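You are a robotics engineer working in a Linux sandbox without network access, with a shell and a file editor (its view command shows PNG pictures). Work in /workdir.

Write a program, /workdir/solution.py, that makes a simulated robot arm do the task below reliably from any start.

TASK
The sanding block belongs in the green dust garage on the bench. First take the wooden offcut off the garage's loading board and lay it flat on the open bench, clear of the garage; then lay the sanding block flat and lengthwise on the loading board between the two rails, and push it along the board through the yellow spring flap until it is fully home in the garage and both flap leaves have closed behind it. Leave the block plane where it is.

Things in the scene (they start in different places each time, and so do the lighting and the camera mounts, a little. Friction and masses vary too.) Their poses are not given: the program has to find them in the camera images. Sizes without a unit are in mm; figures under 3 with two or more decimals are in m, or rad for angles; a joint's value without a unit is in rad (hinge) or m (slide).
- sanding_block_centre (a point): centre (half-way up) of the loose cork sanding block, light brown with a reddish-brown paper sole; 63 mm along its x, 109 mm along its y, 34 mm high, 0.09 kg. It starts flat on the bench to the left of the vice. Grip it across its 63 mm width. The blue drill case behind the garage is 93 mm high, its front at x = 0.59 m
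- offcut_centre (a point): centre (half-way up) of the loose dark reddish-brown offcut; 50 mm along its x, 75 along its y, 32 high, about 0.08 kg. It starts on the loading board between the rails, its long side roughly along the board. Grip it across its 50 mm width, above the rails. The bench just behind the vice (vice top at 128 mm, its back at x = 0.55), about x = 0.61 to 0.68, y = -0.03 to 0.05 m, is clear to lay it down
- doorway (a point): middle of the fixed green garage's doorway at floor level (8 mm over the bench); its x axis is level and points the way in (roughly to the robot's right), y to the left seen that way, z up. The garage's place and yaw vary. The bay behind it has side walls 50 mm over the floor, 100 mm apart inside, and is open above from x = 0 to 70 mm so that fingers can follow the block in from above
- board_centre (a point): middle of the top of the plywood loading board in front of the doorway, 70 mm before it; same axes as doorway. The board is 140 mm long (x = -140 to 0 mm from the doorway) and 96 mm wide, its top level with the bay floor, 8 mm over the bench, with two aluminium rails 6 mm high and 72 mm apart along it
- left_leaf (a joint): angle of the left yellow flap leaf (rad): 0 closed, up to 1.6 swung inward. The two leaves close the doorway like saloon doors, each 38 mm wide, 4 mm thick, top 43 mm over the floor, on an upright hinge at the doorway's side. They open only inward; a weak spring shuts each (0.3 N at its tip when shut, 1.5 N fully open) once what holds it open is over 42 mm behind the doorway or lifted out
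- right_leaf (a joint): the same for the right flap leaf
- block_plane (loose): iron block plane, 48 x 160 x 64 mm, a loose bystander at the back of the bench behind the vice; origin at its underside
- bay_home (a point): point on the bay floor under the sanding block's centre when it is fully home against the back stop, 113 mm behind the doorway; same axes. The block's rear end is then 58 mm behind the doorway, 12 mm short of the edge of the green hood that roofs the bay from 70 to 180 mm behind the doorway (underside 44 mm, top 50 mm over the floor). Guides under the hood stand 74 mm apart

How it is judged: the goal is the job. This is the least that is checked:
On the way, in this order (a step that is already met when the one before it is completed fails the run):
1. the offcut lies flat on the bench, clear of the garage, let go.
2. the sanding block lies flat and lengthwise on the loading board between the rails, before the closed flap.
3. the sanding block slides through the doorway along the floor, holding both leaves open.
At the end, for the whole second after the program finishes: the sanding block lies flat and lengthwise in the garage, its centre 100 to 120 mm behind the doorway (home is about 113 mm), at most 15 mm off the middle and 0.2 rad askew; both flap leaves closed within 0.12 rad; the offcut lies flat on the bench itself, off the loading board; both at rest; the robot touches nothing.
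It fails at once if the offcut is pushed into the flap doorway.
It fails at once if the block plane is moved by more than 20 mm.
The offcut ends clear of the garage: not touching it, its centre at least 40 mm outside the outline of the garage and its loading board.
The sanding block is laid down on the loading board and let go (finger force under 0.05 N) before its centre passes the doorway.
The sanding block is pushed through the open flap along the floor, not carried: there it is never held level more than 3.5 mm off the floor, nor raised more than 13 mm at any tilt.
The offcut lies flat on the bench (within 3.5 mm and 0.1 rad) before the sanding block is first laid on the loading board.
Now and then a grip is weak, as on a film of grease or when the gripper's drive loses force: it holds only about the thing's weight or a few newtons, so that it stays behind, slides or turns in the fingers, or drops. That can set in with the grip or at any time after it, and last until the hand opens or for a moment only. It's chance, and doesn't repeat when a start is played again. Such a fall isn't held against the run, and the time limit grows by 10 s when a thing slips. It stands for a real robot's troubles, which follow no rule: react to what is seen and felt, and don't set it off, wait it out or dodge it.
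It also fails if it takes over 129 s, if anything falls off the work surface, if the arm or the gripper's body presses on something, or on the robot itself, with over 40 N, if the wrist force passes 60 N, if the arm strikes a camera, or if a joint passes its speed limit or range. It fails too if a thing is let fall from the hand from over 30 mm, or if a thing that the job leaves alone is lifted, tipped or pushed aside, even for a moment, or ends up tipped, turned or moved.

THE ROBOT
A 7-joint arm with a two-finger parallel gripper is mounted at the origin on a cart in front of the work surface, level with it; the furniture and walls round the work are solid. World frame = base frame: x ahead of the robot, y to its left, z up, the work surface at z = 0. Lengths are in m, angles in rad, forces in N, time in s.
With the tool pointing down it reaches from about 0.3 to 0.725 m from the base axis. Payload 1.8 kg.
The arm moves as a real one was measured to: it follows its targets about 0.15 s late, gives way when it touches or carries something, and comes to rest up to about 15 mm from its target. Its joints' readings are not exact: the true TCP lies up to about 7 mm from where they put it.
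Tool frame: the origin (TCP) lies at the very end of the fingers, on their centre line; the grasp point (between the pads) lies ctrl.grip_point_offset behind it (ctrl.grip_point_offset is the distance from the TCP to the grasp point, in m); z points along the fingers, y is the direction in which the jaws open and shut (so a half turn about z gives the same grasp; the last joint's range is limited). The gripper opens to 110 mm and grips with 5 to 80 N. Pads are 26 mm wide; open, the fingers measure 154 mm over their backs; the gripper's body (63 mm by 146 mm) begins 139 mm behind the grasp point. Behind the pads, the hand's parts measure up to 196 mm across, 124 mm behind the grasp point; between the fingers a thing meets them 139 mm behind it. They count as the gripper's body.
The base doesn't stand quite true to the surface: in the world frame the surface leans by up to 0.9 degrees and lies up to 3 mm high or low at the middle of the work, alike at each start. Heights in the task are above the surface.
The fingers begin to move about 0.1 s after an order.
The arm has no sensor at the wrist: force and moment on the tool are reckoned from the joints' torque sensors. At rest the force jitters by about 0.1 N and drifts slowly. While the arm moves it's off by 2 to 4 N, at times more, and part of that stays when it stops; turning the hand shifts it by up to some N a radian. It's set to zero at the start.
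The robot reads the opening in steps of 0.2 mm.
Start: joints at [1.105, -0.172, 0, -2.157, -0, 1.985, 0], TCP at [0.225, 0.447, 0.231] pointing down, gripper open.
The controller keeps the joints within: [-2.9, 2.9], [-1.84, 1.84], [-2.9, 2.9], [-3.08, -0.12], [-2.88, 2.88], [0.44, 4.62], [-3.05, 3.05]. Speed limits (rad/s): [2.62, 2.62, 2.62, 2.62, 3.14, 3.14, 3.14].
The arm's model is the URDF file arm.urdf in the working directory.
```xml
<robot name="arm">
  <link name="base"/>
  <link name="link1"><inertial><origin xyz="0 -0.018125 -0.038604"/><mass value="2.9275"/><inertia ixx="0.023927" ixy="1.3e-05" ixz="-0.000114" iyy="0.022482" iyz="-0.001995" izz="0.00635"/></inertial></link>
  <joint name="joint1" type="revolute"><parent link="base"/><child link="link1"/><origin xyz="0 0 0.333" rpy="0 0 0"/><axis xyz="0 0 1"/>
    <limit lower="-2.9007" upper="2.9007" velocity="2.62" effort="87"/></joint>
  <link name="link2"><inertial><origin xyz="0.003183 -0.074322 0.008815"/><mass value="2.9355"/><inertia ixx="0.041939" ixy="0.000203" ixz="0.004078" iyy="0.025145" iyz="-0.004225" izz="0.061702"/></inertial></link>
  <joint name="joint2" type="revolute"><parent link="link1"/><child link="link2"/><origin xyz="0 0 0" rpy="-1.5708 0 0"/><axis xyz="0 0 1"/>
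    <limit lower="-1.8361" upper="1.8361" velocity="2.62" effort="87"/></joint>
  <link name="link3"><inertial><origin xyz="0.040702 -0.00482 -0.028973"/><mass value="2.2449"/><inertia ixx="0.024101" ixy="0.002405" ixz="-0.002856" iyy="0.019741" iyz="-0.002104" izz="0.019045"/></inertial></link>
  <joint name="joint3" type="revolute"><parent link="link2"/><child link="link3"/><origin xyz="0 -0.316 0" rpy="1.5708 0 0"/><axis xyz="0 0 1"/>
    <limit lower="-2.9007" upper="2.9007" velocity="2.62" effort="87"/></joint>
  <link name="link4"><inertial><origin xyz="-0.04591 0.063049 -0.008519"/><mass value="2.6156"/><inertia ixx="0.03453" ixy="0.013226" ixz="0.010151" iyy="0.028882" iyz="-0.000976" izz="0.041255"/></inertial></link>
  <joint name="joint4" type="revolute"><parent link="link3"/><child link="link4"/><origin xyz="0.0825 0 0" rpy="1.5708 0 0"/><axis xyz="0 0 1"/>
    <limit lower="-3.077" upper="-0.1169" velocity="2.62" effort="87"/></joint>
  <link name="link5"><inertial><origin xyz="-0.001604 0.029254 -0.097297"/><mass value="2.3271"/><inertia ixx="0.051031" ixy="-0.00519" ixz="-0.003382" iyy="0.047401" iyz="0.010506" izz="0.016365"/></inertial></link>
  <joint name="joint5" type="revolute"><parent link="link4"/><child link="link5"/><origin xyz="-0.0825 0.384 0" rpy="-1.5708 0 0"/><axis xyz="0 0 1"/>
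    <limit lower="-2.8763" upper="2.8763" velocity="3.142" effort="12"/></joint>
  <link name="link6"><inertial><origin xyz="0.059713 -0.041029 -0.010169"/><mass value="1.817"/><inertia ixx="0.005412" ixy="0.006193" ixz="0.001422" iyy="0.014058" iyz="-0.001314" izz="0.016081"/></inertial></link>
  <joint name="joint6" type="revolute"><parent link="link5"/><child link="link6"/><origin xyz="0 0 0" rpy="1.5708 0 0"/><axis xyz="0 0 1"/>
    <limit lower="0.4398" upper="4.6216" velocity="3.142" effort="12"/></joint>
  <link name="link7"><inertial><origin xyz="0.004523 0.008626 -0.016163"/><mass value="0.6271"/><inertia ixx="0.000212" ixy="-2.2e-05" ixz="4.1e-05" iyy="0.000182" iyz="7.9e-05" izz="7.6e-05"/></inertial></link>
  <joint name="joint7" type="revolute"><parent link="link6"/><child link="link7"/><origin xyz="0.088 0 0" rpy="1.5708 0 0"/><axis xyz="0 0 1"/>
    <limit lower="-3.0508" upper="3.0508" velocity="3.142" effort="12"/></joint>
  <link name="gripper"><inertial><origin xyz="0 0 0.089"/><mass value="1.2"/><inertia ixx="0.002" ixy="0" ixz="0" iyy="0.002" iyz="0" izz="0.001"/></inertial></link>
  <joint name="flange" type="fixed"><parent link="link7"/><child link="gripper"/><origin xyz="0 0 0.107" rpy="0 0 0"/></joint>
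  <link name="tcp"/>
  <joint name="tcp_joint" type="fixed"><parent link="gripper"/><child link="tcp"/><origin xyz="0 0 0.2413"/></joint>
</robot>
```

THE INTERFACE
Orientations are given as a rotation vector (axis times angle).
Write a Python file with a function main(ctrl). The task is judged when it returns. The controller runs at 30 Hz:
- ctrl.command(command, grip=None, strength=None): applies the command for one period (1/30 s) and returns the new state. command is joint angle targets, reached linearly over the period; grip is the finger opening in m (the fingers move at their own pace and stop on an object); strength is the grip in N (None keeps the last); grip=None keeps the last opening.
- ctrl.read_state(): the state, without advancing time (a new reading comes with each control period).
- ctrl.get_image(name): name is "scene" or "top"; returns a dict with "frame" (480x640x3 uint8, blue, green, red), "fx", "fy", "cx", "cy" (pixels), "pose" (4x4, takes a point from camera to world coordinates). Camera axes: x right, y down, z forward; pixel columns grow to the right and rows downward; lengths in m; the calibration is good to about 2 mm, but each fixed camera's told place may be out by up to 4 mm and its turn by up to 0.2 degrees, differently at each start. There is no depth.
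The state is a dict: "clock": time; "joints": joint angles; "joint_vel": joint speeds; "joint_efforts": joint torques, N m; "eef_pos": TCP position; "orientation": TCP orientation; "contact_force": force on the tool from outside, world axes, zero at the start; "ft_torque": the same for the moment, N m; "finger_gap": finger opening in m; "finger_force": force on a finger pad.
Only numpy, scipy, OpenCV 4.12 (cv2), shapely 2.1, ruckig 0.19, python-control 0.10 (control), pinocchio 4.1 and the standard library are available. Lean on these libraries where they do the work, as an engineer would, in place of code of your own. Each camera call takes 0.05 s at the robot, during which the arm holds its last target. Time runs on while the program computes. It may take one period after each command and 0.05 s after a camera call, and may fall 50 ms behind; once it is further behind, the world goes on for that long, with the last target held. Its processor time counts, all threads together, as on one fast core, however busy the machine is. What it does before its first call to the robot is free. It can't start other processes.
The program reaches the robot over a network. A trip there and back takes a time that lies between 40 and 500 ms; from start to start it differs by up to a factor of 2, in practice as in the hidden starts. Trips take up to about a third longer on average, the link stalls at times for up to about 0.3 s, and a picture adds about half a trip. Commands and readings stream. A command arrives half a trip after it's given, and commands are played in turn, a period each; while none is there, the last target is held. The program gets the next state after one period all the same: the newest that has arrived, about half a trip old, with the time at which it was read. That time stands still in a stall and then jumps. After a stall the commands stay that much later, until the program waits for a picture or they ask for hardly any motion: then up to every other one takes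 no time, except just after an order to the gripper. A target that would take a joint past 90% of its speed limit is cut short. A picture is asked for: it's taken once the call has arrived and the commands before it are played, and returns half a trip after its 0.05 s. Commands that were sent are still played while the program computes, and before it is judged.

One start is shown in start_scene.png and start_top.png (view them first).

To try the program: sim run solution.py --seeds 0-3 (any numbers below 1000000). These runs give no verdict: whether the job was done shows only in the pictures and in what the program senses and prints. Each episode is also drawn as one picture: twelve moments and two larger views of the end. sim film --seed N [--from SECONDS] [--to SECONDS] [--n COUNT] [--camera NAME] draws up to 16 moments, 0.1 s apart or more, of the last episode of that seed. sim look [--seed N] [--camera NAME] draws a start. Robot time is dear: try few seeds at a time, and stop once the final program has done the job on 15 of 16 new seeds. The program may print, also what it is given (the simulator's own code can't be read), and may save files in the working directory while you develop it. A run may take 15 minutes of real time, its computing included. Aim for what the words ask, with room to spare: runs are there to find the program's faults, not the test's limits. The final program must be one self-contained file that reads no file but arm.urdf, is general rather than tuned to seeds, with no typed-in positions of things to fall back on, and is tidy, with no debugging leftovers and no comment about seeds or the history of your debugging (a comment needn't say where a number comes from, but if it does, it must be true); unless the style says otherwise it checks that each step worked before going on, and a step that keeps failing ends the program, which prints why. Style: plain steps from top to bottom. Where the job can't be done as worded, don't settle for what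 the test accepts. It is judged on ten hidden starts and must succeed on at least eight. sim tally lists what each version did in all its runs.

View /workdir/start_scene.png

View /workdir/start_top.png

```bash
cd /workdir; ls -la; sim --help; sim run --help; sim look --help; sim film --help; nproc; python3 --version
```

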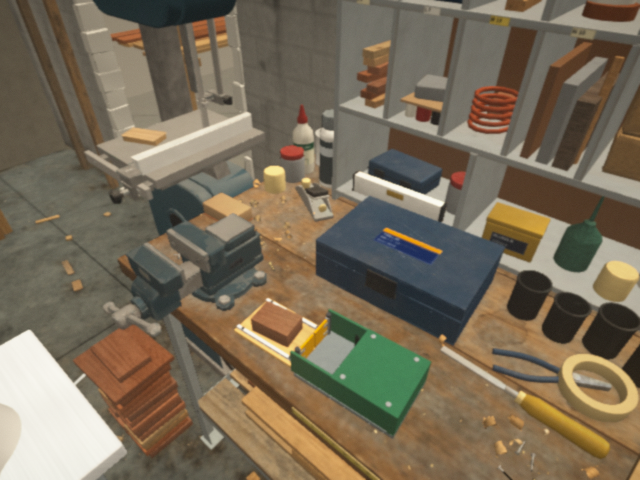

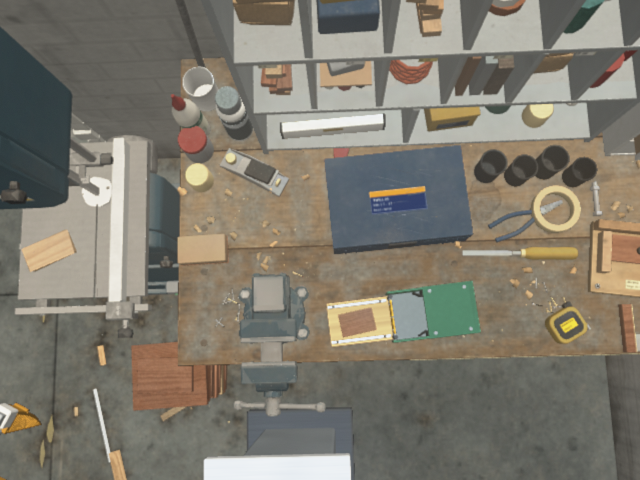

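```text
total 828
drwxr-xr-x  3 agent agent   4096 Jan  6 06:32 .
drwxr-xr-x 23 root  root    4096 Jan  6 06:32 ..
-rw-r--r--  1 agent agent   3548 Jan  1  1970 arm.urdf
drwxr-xr-x  2 agent agent   4096 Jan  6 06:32 pics
-rw-r--r--  1 agent agent 456095 Jan  1  1970 start_scene.png
-rw-r--r--  1 agent agent 370282 Jan  1  1970 start_top.png
usage: sim [-h] {run,look,film,tally} ...

positional arguments:
  {run,look,film,tally}

options:
  -h, --help            show this help message and exit
usage: sim run [-h] [--seeds SEEDS] [--film] program

positional arguments:
  program

options:
  -h, --help     show this help message and exit
  --seeds SEEDS
  --film
usage: sim look [-h] [--seed SEED] [--camera CAMERA]

options:
  -h, --help       show this help message and exit
  --seed SEED
  --camera CAMERA
usage: sim film [-h] [--seed SEED] [--from START] [--to STOP] [--n N]
                [--camera CAMERA]

options:
  -h, --help       show this help message and exit
  --seed SEED
  --from START
  --to STOP
  --n N
  --camera CAMERA
4
Python 3.13.15
```

```bash
cd /workdir; mkdir -p data; cat > cap.py <<'E'
import numpy as np, pickle, time, cv2
def main(ctrl):
    s=ctrl.read_state(); print(s, ctrl.grip_point_offset)
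    d={}
    for n in ("top","scene"):
        d[n]=ctrl.get_image(n); print({k:v for k,v in d[n].items() if k!='frame'}, ctrl.read_state()['clock'])
    d['top2']=ctrl.get_image('top')
    pickle.dump(d,open('data/cap_%d.pkl'%(time.time()*1000%1e9),'wb'))
E
sim run cap.py --seeds 0-1; sim look --seed 2 --camera top; ls pics data; cat arm.urdf | head -5; sim tally
```

```text
seed 0: ran (3.18 s)
  peaks (forces smoothed over 0.04 s; joint_speed as a share of its limit): {'wrist_N': 0.04, 'joint_speed': 0.0}
  printed:
    {'clock': 0.0, 'joints': array([ 1.10499893e+00, -1.68000080e-01,  4.12774116e-06, -2.15613149e+00,
           -1.55425641e-07,  1.98536238e+00,  2.59625774e-06]), 'joint_vel': array([-9.00033018e-04, -7.85383672e-04, -7.53280939e-04,  1.50486844e-04,
            7.93873614e-04,  1.38972433e-03, -2.21439568e-05]), 'joint_efforts': array([ -0.33191375, -27.57707417,  -0.53035351,  25.62707395,
             0.74626608,   2.73683954,  -0.02844995]), 'eef_pos': array([0.22457344, 0.44674755, 0.22957779]), 'orientation': array([ 2.67293137,  1.64799735, -0.00370002]), 'contact_force': array([0., 0., 0.]), 'ft_torque': array([-0.00400834, -0.00259274, -0.00602917]), 'finger_force': 0.0, 'finger_gap': 0.11058} 0.0189
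    {'fx': 592.577679918262, 'fy': 592.577679918262, 'cx': 321.2424361669525, 'cy': 246.79750805704106, 'pose': array([[ 0.00407629, -0.98914258,  0.14690246,  0.41722526],
           [-0.99998564, -0.00454311, -0.00284239, -0.10626357],
           [ 0.00347892, -0.14688877, -0.9891469 ,  1.34999794],
           [ 0.        ,  0.        ,  0.        ,  1.        ]])} 0.4167
    {'fx': 420.3788616274296, 'fy': 420.3788616274296, 'cx': 318.14602594598836, 'cy': 245.67493316912714, 'pose': array([[ 0.62986335, -0.52504626,  0.57236228,  0.10807617],
           [-0.77602796, -0.39462635,  0.49198644, -0.54933119],
           [-0.03244641, -0.75405336, -0.65601125,  0.5940377 ],
           [ 0.        ,  0.        ,  0.        ,  1.        ]])} 1.0917
seed 1: ran (2.68 s)
  peaks (forces smoothed over 0.04 s; joint_speed as a share of its limit): {'wrist_N': 0.04, 'joint_speed': 0.0}
  printed:
    {'clock': 0.0, 'joints': array([ 1.10500047e+00, -1.67998664e-01,  1.97211834e-06, -2.15613303e+00,
            2.81216996e-07,  1.98536647e+00, -4.58940864e-07]), 'joint_vel': array([-0.00073466, -0.0003654 ,  0.0014043 ,  0.00112881,  0.00093583,
            0.00053132,  0.00030185]), 'joint_efforts': array([ -0.33116855, -27.57152916,  -0.52768782,  25.63367466,
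             0.75120551,   2.73896921,  -0.02853677]), 'eef_pos': array([0.22457383, 0.44674805, 0.22957672]), 'orientation': array([ 2.67293054,  1.64800108, -0.00369914]), 'contact_force': array([0., 0., 0.]), 'ft_torque': array([ 0.00594965, -0.01361252,  0.0040274 ]), 'finger_force': 0.0, 'finger_gap': 0.11058} 0.0189
    {'fx': 592.577679918262, 'fy': 592.577679918262, 'cx': 321.2424361669525, 'cy': 246.79750805704106, 'pose': array([[-0.01913329, -0.99230055,  0.12236638,  0.41943449],
           [-0.99979369,  0.01815437, -0.00910995, -0.1177126 ],
           [ 0.00681833, -0.12251544, -0.99244319,  1.34708467],
           [ 0.        ,  0.        ,  0.        ,  1.        ]])} 0.3167
    {'fx': 420.3788616274296, 'fy': 420.3788616274296, 'cx': 318.14602594598836, 'cy': 245.67493316912714, 'pose': array([[ 0.63572735, -0.50639093,  0.58259674,  0.12344442],
           [-0.77183652, -0.4063366 ,  0.48903881, -0.53152522],
           [-0.01091444, -0.76056479, -0.6491703 ,  0.59838689],
           [ 0.        ,  0.        ,  0.        ,  1.        ]])} 0.6917
2 run
picture: /workdir/pics/look_1.png
data:
cap_217195654.pkl
cap_217195914.pkl

pics:
look_1.png
<robot name="arm">
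  <link name="base"/>
  <link name="link1"><inertial><origin xyz="0 -0.018125 -0.038604"/><mass value="2.9275"/><inertia ixx="0.023927" ixy="1.3e-05" ixz="-0.000114" iyy="0.022482" iyz="-0.001995" izz="0.00635"/></inertial></link>
  <joint name="joint1" type="revolute"><parent link="base"/><child link="link1"/><origin xyz="0 0 0.333" rpy="0 0 0"/><axis xyz="0 0 1"/>
    <limit lower="-2.9007" upper="2.9007" velocity="2.62" effort="87"/></joint>
version 1, cap.py: 2 runs, on seeds 0-1; peak wrist force 0 N, highest fall 0 mm, largest shift of a thing to be left alone 0 mm
The program as it stands hasn't run.
```

```bash
cd /workdir; for s in 3 4 5 6 7 8 9 10; do sim look --seed $s --camera top;  sim look --seed $s --camera scene; done; python3 -c "
import cv2;print(cv2.imread('pics/look_1.png').shape)"; ls pics
cat > ortho.py <<'E'
import numpy as np, cv2, pickle, glob
def ortho(im,x0,x1,y0,y1,z,res):
    xs=np.arange(x1,x0,-res); ys=np.arange(y1,y0,-res)
    X,Y=np.meshgrid(xs,ys,indexing='ij'); P=np.stack([X,Y,np.full_like(X,z)],-1)
    T=im['pose']; c=(P-T[:3,3])@T[:3,:3]
    u=im['fx']*c[...,0]/c[...,2]+im['cx']; v=im['fy']*c[...,1]/c[...,2]+im['cy']
    return cv2.remap(im['frame'],u.astype('f4'),v.astype('f4'),cv2.INTER_CUBIC)
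if __name__=='__main__':
  d=pickle.load(open(sorted(glob.glob('data/cap*'))[0],'rb'))
  cv2.imwrite('o.png',np.vstack([ortho(d[n],.35,.8,-.55,.3,.008,.0006) for n in('top','scene')]))
E
python3 ortho.py
```

View /workdir/o.png

```text
picture: /workdir/pics/look_2.png
picture: /workdir/pics/look_3.png
picture: /workdir/pics/look_4.png
picture: /workdir/pics/look_5.png
picture: /workdir/pics/look_6.png
picture: /workdir/pics/look_7.png
picture: /workdir/pics/look_8.png
picture: /workdir/pics/look_9.png
picture: /workdir/pics/look_10.png
picture: /workdir/pics/look_11.png
picture: /workdir/pics/look_12.png
picture: /workdir/pics/look_13.png
picture: /workdir/pics/look_14.png
picture: /workdir/pics/look_15.png
picture: /workdir/pics/look_16.png
picture: /workdir/pics/look_17.png
(480, 640, 3)
look_1.png
look_10.png
look_11.png
look_12.png
look_13.png
look_14.png
look_15.png
look_16.png
look_17.png
look_2.png
look_3.png
look_4.png
look_5.png
look_6.png
look_7.png
look_8.png
look_9.png
```

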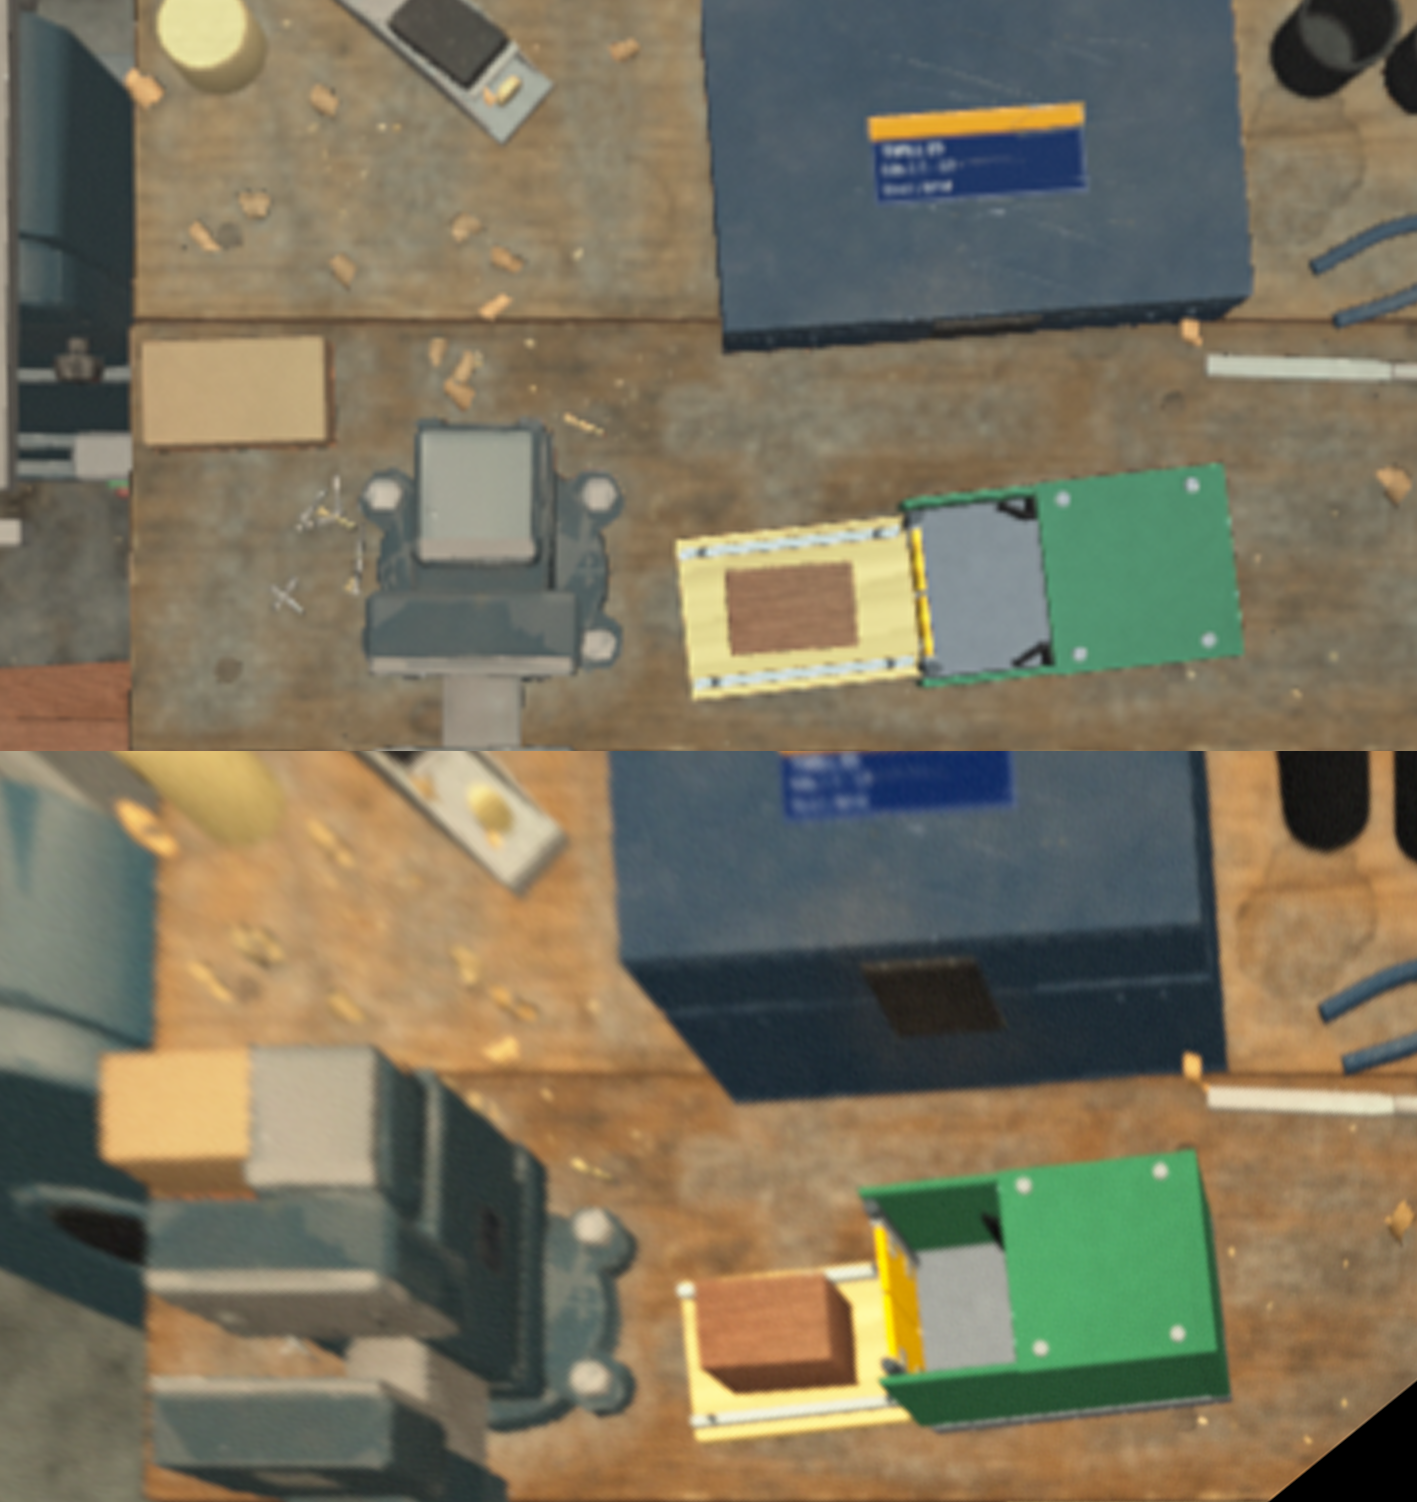

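```bash
cd /workdir; python3 -c "
import cv2,numpy as np
t=[cv2.resize(cv2.imread(f'pics/look_{i}.png')[130:380,150:520],None,fx=1.6,fy=1.6) for i in [1]+list(range(2,18,2))]
cv2.imwrite('o.png',np.vstack([np.hstack(t[i:i+3]) for i in (0,3,6)]))
t=[cv2.resize(cv2.imread(f'pics/look_{i}.png')[160:450,110:480],None,fx=1.3,fy=1.3) for i in list(range(3,18,2))]
cv2.imwrite('o2.png',np.vstack([np.hstack(t[i:i+4]) for i in (0,4)]))"
```

View /workdir/o.png

View /workdir/o2.png

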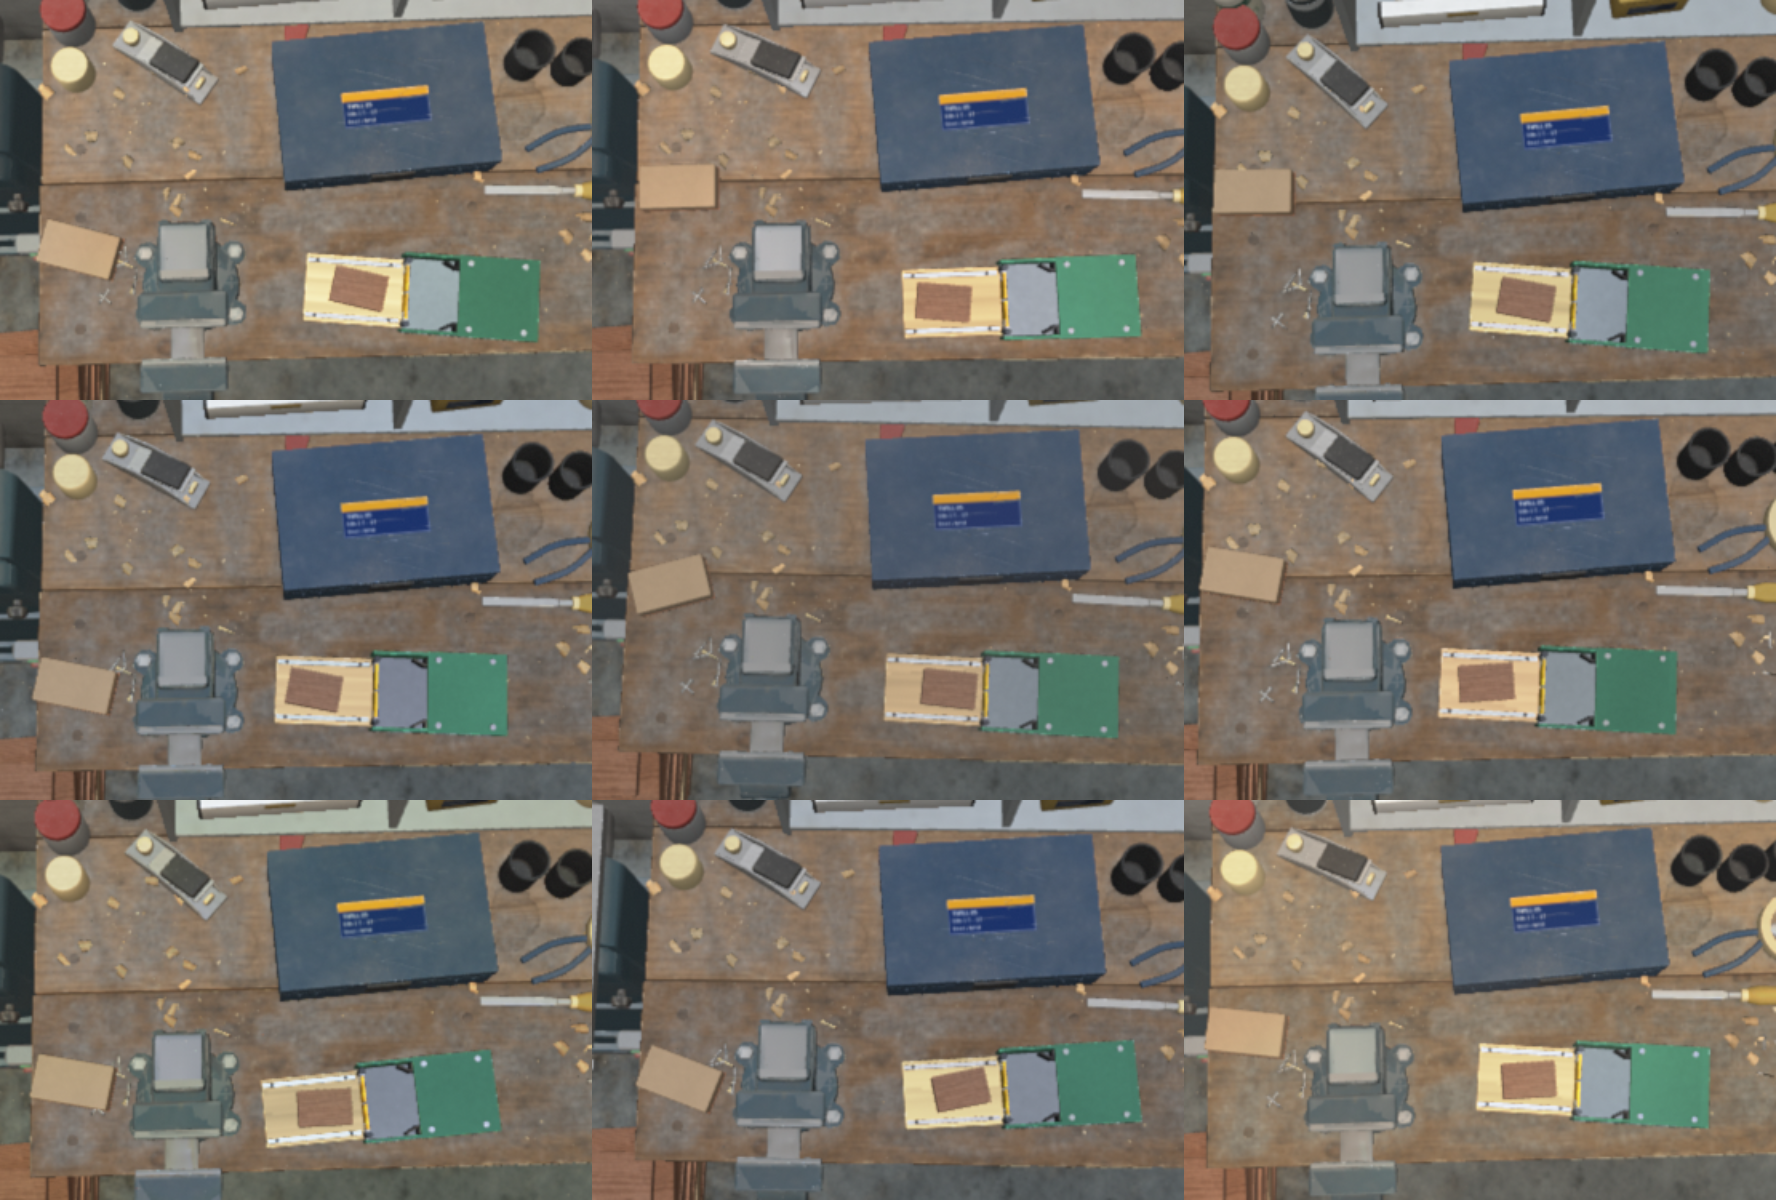

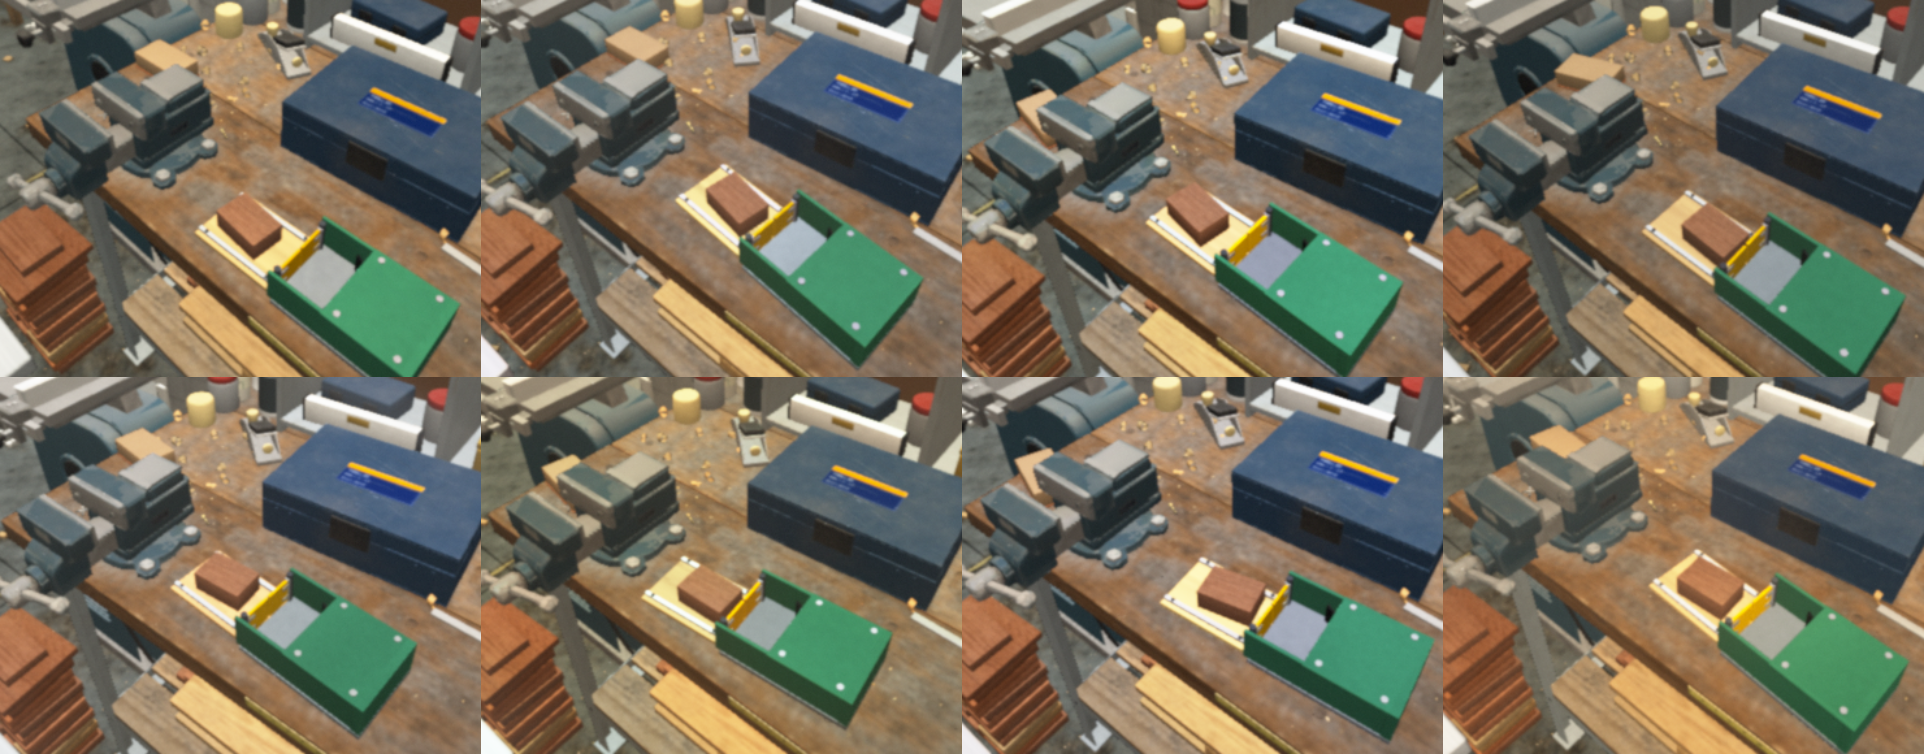

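```bash
cd /workdir; cat > t.py <<'E'
from ortho import *
out=[]
for f in sorted(glob.glob('data/cap*')):
  d=pickle.load(open(f,'rb'))
  a=d['top']['frame'].astype(float);b=d['top2']['frame'].astype(float);print((a-b).std(),(a-b).mean())
  out.append(np.hstack([ortho(d['top'],.38,.55,-.48,-.06,.058,.0005),ortho(d['scene'],.38,.55,-.48,-.06,.058,.0005)]))
  out.append(np.hstack([ortho(d['top'],.38,.55,-.48,-.06,.014,.0005),ortho(d['scene'],.38,.55,-.48,-.06,.014,.0005)]))
cv2.imwrite('o.png',np.vstack(out))
E
python3 t.py
```

View /workdir/o.png

```text
0.8015081811271744 1.3020833333333334e-05
0.7897214309490729 -2.712673611111111e-05
```

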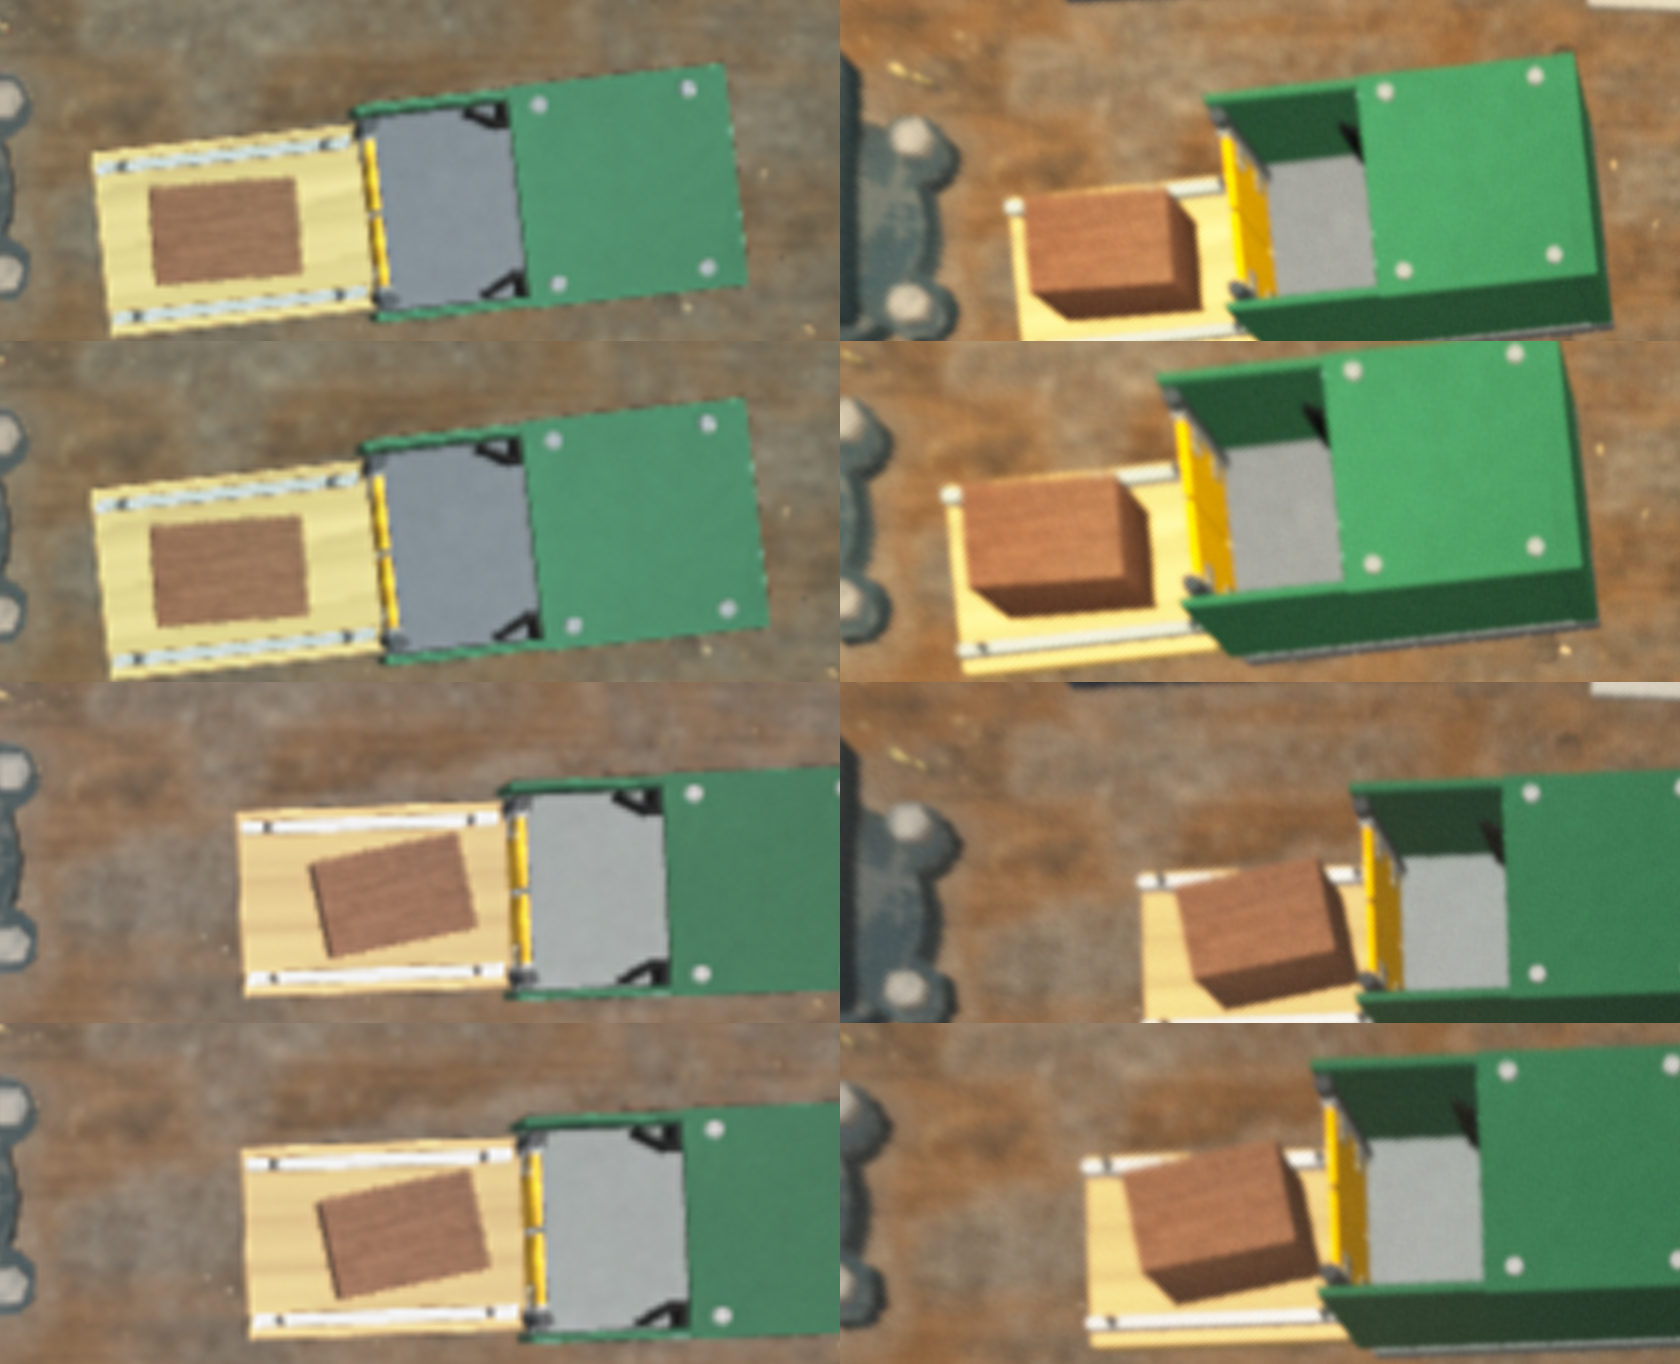

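```bash
cd /workdir; cat > vis.py <<'E'
import cv2
import numpy as np
from scipy.optimize import least_squares

cv2.setNumThreads(1)

# Sizes are (length, width, height). A pose is (x, y, z of the underside, heading of the length).
BLOCK = np.array([0.109, 0.063, 0.034])
OFFCUT = np.array([0.075, 0.050, 0.032])
FLOOR = 0.008                       # loading board and bay floor over the bench
BOARD_LENGTH, BOARD_WIDTH = 0.140, 0.096
HOOD_FRONT, HOOD_BACK, HOOD_WIDTH, HOOD_TOP = 0.070, 0.180, 0.112, 0.050
BENCH_AREA = (0.36, 0.76, -0.56, 0.34)      # x and y range that is searched
CELL = 0.002                                # grid of the maps made from a picture


class Failure(Exception):
    """A step that cannot be completed."""


def wrap(angle, period=2 * np.pi):
    return (angle + period / 2) % period - period / 2


def turn(heading):
    c, s = np.cos(heading), np.sin(heading)
    return np.array([[c, -s, 0], [s, c, 0], [0, 0, 1]])


def to_world(pose, points):
    return np.asarray(points) @ turn(pose[3]).T + pose[:3]


def to_local(pose, points):
    return (np.asarray(points) - pose[:3]) @ turn(pose[3])


class View:
    """One calibrated picture."""

    def __init__(self, image):
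        self.frame = image["frame"].astype(np.float32)
        self.focal = np.array([image["fx"], image["fy"]])
        self.centre = np.array([image["cx"], image["cy"]])
        self.rotation = np.array(image["pose"])[:3, :3]
        self.position = np.array(image["pose"])[:3, 3]

    def project(self, points):
        local = (points - self.position) @ self.rotation
        return local[..., :2] / local[..., 2:] * self.focal + self.centre

    def sample(self, pixels):
        return cv2.remap(self.frame, pixels.astype(np.float32), None, cv2.INTER_CUBIC,
                         borderMode=cv2.BORDER_REPLICATE)

    def colours(self, points):
        return self.sample(self.project(points))


def bench_grid(z):
    x0, x1, y0, y1 = BENCH_AREA
    x, y = np.meshgrid(np.arange(x0, x1, CELL), np.arange(y0, y1, CELL))
    return np.dstack([x, y, np.full_like(x, z)])


def rectangle(x0, x1, half_width, z):
    corners = np.array([[x0, -half_width, z], [x1, -half_width, z], [x1, half_width, z], [x0, half_width, z]])
    return [(corners[i], corners[(i + 1) % 4]) for i in range(4)]


def fit_edges(views, edges_seen, pose, free=(0, 1, 3), reaches=(4.0, 2.5, 1.5)):
    """Moves a model until its edges lie on the pictures' edges.

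    Returns the pose and the share of the model's edge points that found a match."""
    pose, free = np.array(pose, float), list(free)
    for reach in reaches:
        steps = np.arange(-reach - 1, reach + 1.01, 0.25)
        matches = []
        for view in views:
            points, tangents = [], []
            for a, b in edges_seen(to_local(pose, view.position)):
                length = np.linalg.norm(b - a)
                along = np.arange(0.005, length - 0.004, 0.002)
                points += [a + (b - a) * s / length for s in along]
                tangents += [(b - a) / length] * len(along)
            points = np.array(points)
            pixels = view.project(to_world(pose, points))
            tangent = view.project(to_world(pose, points + 1e-3 * np.array(tangents))) - pixels
            tangent /= np.linalg.norm(tangent, axis=1, keepdims=True)
            normal = tangent[:, ::-1] * [1, -1]
            across = pixels[:, None] + steps[:, None] * normal[:, None]
            profile = sum(view.sample(across + k * tangent[:, None]) for k in (-1, 0, 1)) / 3
            contrast = np.linalg.norm(profile[:, 6:] - profile[:, :-6], axis=2)
            offsets = steps[3:-3]
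            best = np.argmax(contrast * np.exp(-0.5 * (offsets / reach) ** 2), axis=1)
            near = np.abs(offsets - offsets[best, None]) < 1.1
            peak = np.argmax(contrast * near, axis=1)
            valid = (contrast[np.arange(len(peak)), peak] > 8) & (np.abs(offsets[peak]) <= reach)
            matches.append((view, points, normal, pixels + offsets[peak, None] * normal, valid))

        def misfit(values):
            pose[free] = values
            return np.concatenate([np.sum((view.project(to_world(pose, points)) - found) * normal, axis=1)[valid]
                                   for view, points, normal, found, valid in matches])

        if sum(match[-1].sum() for match in matches) < 20:
            return pose, 0.0
        result = least_squares(misfit, pose[free], loss="cauchy", f_scale=0.5, x_scale="jac", max_nfev=12)
        matched = np.sum(np.abs(misfit(result.x)) < 0.7)
    return pose, matched / sum(len(match[1]) for match in matches)


def box_edges(size):
    """The edges of a box that a camera at a given place sees well."""
    def seen(eye):
        half = size[:2] / 2
        edges = rectangle(-half[0], half[0], half[1], size[2])
        for (a, b), out in zip(rectangle(-half[0], half[0], half[1], 0), ([0, -1], [1, 0], [0, 1], [-1, 0])):
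            if (eye - a)[:2] @ out > 0.4 * eye[2]:
                edges += [(a, b), (a, a + [0, 0, size[2]]), (b, b + [0, 0, size[2]])]
        return edges
    return seen


def garage_edges(eye):
    right, _, left, rear = rectangle(-BOARD_LENGTH, 0, BOARD_WIDTH / 2, 0)
    overhead = abs(eye[1]) < 0.3 * eye[2]
    board = [right, left, rear] if overhead else [right, rear]
    return board + rectangle(HOOD_FRONT, HOOD_BACK, HOOD_WIDTH / 2, HOOD_TOP)


def find_garage(top):
    """Pose of the doorway: the green outline gives a first guess, the edges refine it."""
    grid = bench_grid(FLOOR + HOOD_TOP)
    blue, green, red = cv2.split(top.colours(grid))
    mask = ((green > 1.25 * red) & (green > 1.1 * blue) & (green > 50)).astype(np.uint8)
    mask = cv2.morphologyEx(mask, cv2.MORPH_OPEN, np.ones((7, 7), np.uint8))
    count, labels, stats, _ = cv2.connectedComponentsWithStats(mask)
    if count < 2:
        raise Failure("the garage is not in the picture")
    hood = grid[labels == 1 + np.argmax(stats[1:, cv2.CC_STAT_AREA])][:, :2]
    centre, _, degrees = cv2.minAreaRect(hood.astype(np.float32))
    guesses = []
    for heading in np.radians(degrees) + np.arange(4) * np.pi / 2:
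        guess = np.array([*centre, FLOOR, wrap(heading)])
        guess[:3] = to_world(guess, [-(HOOD_FRONT + HOOD_BACK) / 2, 0, 0])
        guesses.append(guess)
    rails = np.array([[[x, y, 0] for x in np.linspace(-0.13, -0.01, 20)] for y in (-0.04, 0.04)])
    guess = max(guesses, key=lambda pose: top.colours(to_world(pose, rails)).mean())
    garage, matched = fit_edges([top], garage_edges, guess)
    if matched < 0.6:
        raise Failure("the garage's outline does not fit the picture")
    return garage, matched


def best_rectangle(score, grid, size, allowed):
    """Pose of the rectangle whose inside stands out most against its rim on a map of scores."""
    rows, cols = np.nonzero(allowed)
    margin = 40
    window = np.s_[max(rows.min() - margin, 0):rows.max() + margin, max(cols.min() - margin, 0):cols.max() + margin]
    score, grid, allowed = score[window].astype(np.float32), grid[window], allowed[window]
    x, y = np.meshgrid(*[np.arange(-margin, margin + 1) * CELL] * 2)
    best, pose = -np.inf, None
    for heading in np.arange(0, np.pi, np.pi / 36):
        c, s = np.cos(heading), np.sin(heading)
        outside = np.maximum(np.abs(c * x + s * y) - size[0] / 2, np.abs(c * y - s * x) - size[1] / 2)
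        inside, rim = outside < 0, (outside > 0) & (outside < 0.010)
        response = cv2.filter2D(score, -1, (inside / inside.sum() - rim / rim.sum()).astype(np.float32))
        response[~allowed] = -np.inf
        cell = np.unravel_index(np.argmax(response), response.shape)
        if response[cell] > best:
            best, pose = response[cell], np.array([*(grid[cell] - [0, 0, size[2]]), heading])
    return pose, best


def find_offcut(top, garage):
    """The offcut at the start: the dark rectangle on the pale board."""
    grid = bench_grid(FLOOR + OFFCUT[2])
    local = to_local(garage, grid)
    on_board = (np.abs(local[..., 0] + BOARD_LENGTH / 2) < 0.045) & (np.abs(local[..., 1]) < 0.02)
    guess, _ = best_rectangle(-top.colours(grid)[..., 1], grid, OFFCUT, on_board)
    return fit_edges([top], box_edges(OFFCUT), guess)


def find_block(top):
    """The block at the start: the light brown rectangle on the left part of the bench."""
    grid = bench_grid(BLOCK[2])
    colours = top.colours(grid)
    blue, green, red = cv2.split(colours)
    brown = (red > 1.15 * blue) & (red > green)
    guess, _ = best_rectangle(np.where(brown, red, np.median(red[brown])), grid, BLOCK, grid[..., 1] > 0.08)
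    return fit_edges([top], box_edges(BLOCK), guess)
E
cat > t.py <<'E'
from vis import *
import pickle,glob,time
np.set_printoptions(precision=4,suppress=True)
def draw(v,items,crop,k=3):
    im=cv2.resize(v.frame.astype('u1'),None,fx=k,fy=k,interpolation=cv2.INTER_CUBIC)
    for e,p in items:
        for a,b in e(to_local(p,v.position)):
            u=(v.project(to_world(p,np.array([a,b])))+.5)*k-.5
            cv2.line(im,tuple((u[0]*16).astype(int)),tuple((u[1]*16).astype(int)),(255,0,255),1,cv2.LINE_AA,4)
    return im[crop[0]*k:crop[1]*k,crop[2]*k:crop[3]*k]
if __name__=='__main__':
  ds=[pickle.load(open(f,'rb')) for f in sorted(glob.glob('data/cap*'))]
  out=[]
  for d in ds:
    t=time.time();top=View(d['top']);sc=View(d['scene'])
    g,m=find_garage(top);o,mo=find_offcut(top,g);b,mb=find_block(top);print(g,m,o,mo,b,mb,time.time()-t)
    g2,m2=fit_edges([sc],garage_edges,g,reaches=(7,4,2.5,1.5));o2,m3=fit_edges([sc],box_edges(OFFCUT),o+g2-g);print(' ',g2-g,m2,o2-o,m3)
    print('  z',fit_edges([top,sc],garage_edges,g,free=(0,1,2,3),reaches=(7,4,2.5,1.5)))
    out.append(np.hstack([draw(top,[(garage_edges,g),(box_edges(OFFCUT),o),(box_edges(BLOCK),b)],(210,370,160,510)),draw(sc,[(garage_edges,g2),(box_edges(OFFCUT),o2)],(280,440,220,470))]))
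  cv2.imwrite('o.png',np.vstack(out))
  for i in [1]+list(range(2,18,2)):
    d=dict(ds[0]['top']);d['frame']=cv2.imread(f'pics/look_{i}.png');top=View(d)
    g,m=find_garage(top);o,mo=find_offcut(top,g);b,mb=find_block(top);print(g,round(m,2),o,round(mo,2),b,round(mb,2))
E
python3 t.py
```

View /workdir/o.png

```text
[ 0.4436 -0.2492  0.008  -1.4602] 0.9764397905759162 [ 0.4348 -0.173   0.008   1.6497] 1.0 [0.5633 0.1547 0.     1.5958] 0.7792207792207793 0.9360849857330322
  [ 0.0053 -0.0043  0.      0.0007] 0.8417721518987342 [ 0.007  -0.0036  0.     -0.0016] 0.6619047619047619
  z (array([ 0.4437, -0.2496,  0.0049, -1.4599]), np.float64(0.6346704871060171))
[ 0.4457 -0.3232  0.008  -1.5301] 0.9947643979057592 [ 0.4436 -0.2572  0.008   1.7771] 0.7962962962962963 [0.6505 0.1574 0.     1.7016] 0.7142857142857143 0.9398016929626465
  [-0.0013  0.0002  0.      0.0014] 0.810126582278481 [ 0.0003 -0.0003  0.     -0.004 ] 0.8242424242424242
  z (array([ 0.4455, -0.323 ,  0.0068, -1.5295]), np.float64(0.8810888252148997))
[ 0.4323 -0.3052  0.008  -1.6531] 0.81 [ 0.4389 -0.2425  0.008   1.3284] 1.0 [0.5034 0.1458 0.     1.3078] 0.5
[ 0.4221 -0.3144  0.008  -1.5506] 0.76 [ 0.4205 -0.2316  0.008   1.4695] 1.0 [0.5899 0.1362 0.     1.5763] 0.51
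[ 0.417  -0.2843  0.008  -1.6356] 0.66 [ 0.4244 -0.219   0.008   1.3707] 1.0 [0.755  0.1726 0.     0.1926] 0.29
[ 0.4346 -0.2618  0.008  -1.6173] 0.64 [ 0.4382 -0.181   0.008   1.3617] 1.0 [0.4531 0.151  0.     1.3513] 0.53
[ 0.4347 -0.2879  0.008  -1.6353] 0.72 [ 0.4385 -0.24    0.008   1.443 ] 1.0 [0.5929 0.1478 0.     1.807 ] 0.52
[ 0.4416 -0.2416  0.008  -1.636 ] 0.99 [ 0.4487 -0.165   0.008   1.6148] 1.0 [0.6065 0.1728 0.     1.386 ] 0.72
[ 0.4182 -0.2477  0.008  -1.4832] 0.74 [ 0.4137 -0.1949  0.008   1.6055] 1.0 [0.4573 0.1525 0.     1.3893] 0.49
[ 0.4369 -0.315   0.008  -1.5255] 0.77 [ 0.4371 -0.2559  0.008   1.7483] 1.0 [0.4592 0.1348 0.     1.1865] 0.5
[ 0.4482 -0.2875  0.008  -1.646 ] 0.63 [ 0.4508 -0.2233  0.008   1.6074] 1.0 [0.5273 0.1695 0.     1.447 ] 0.49
```

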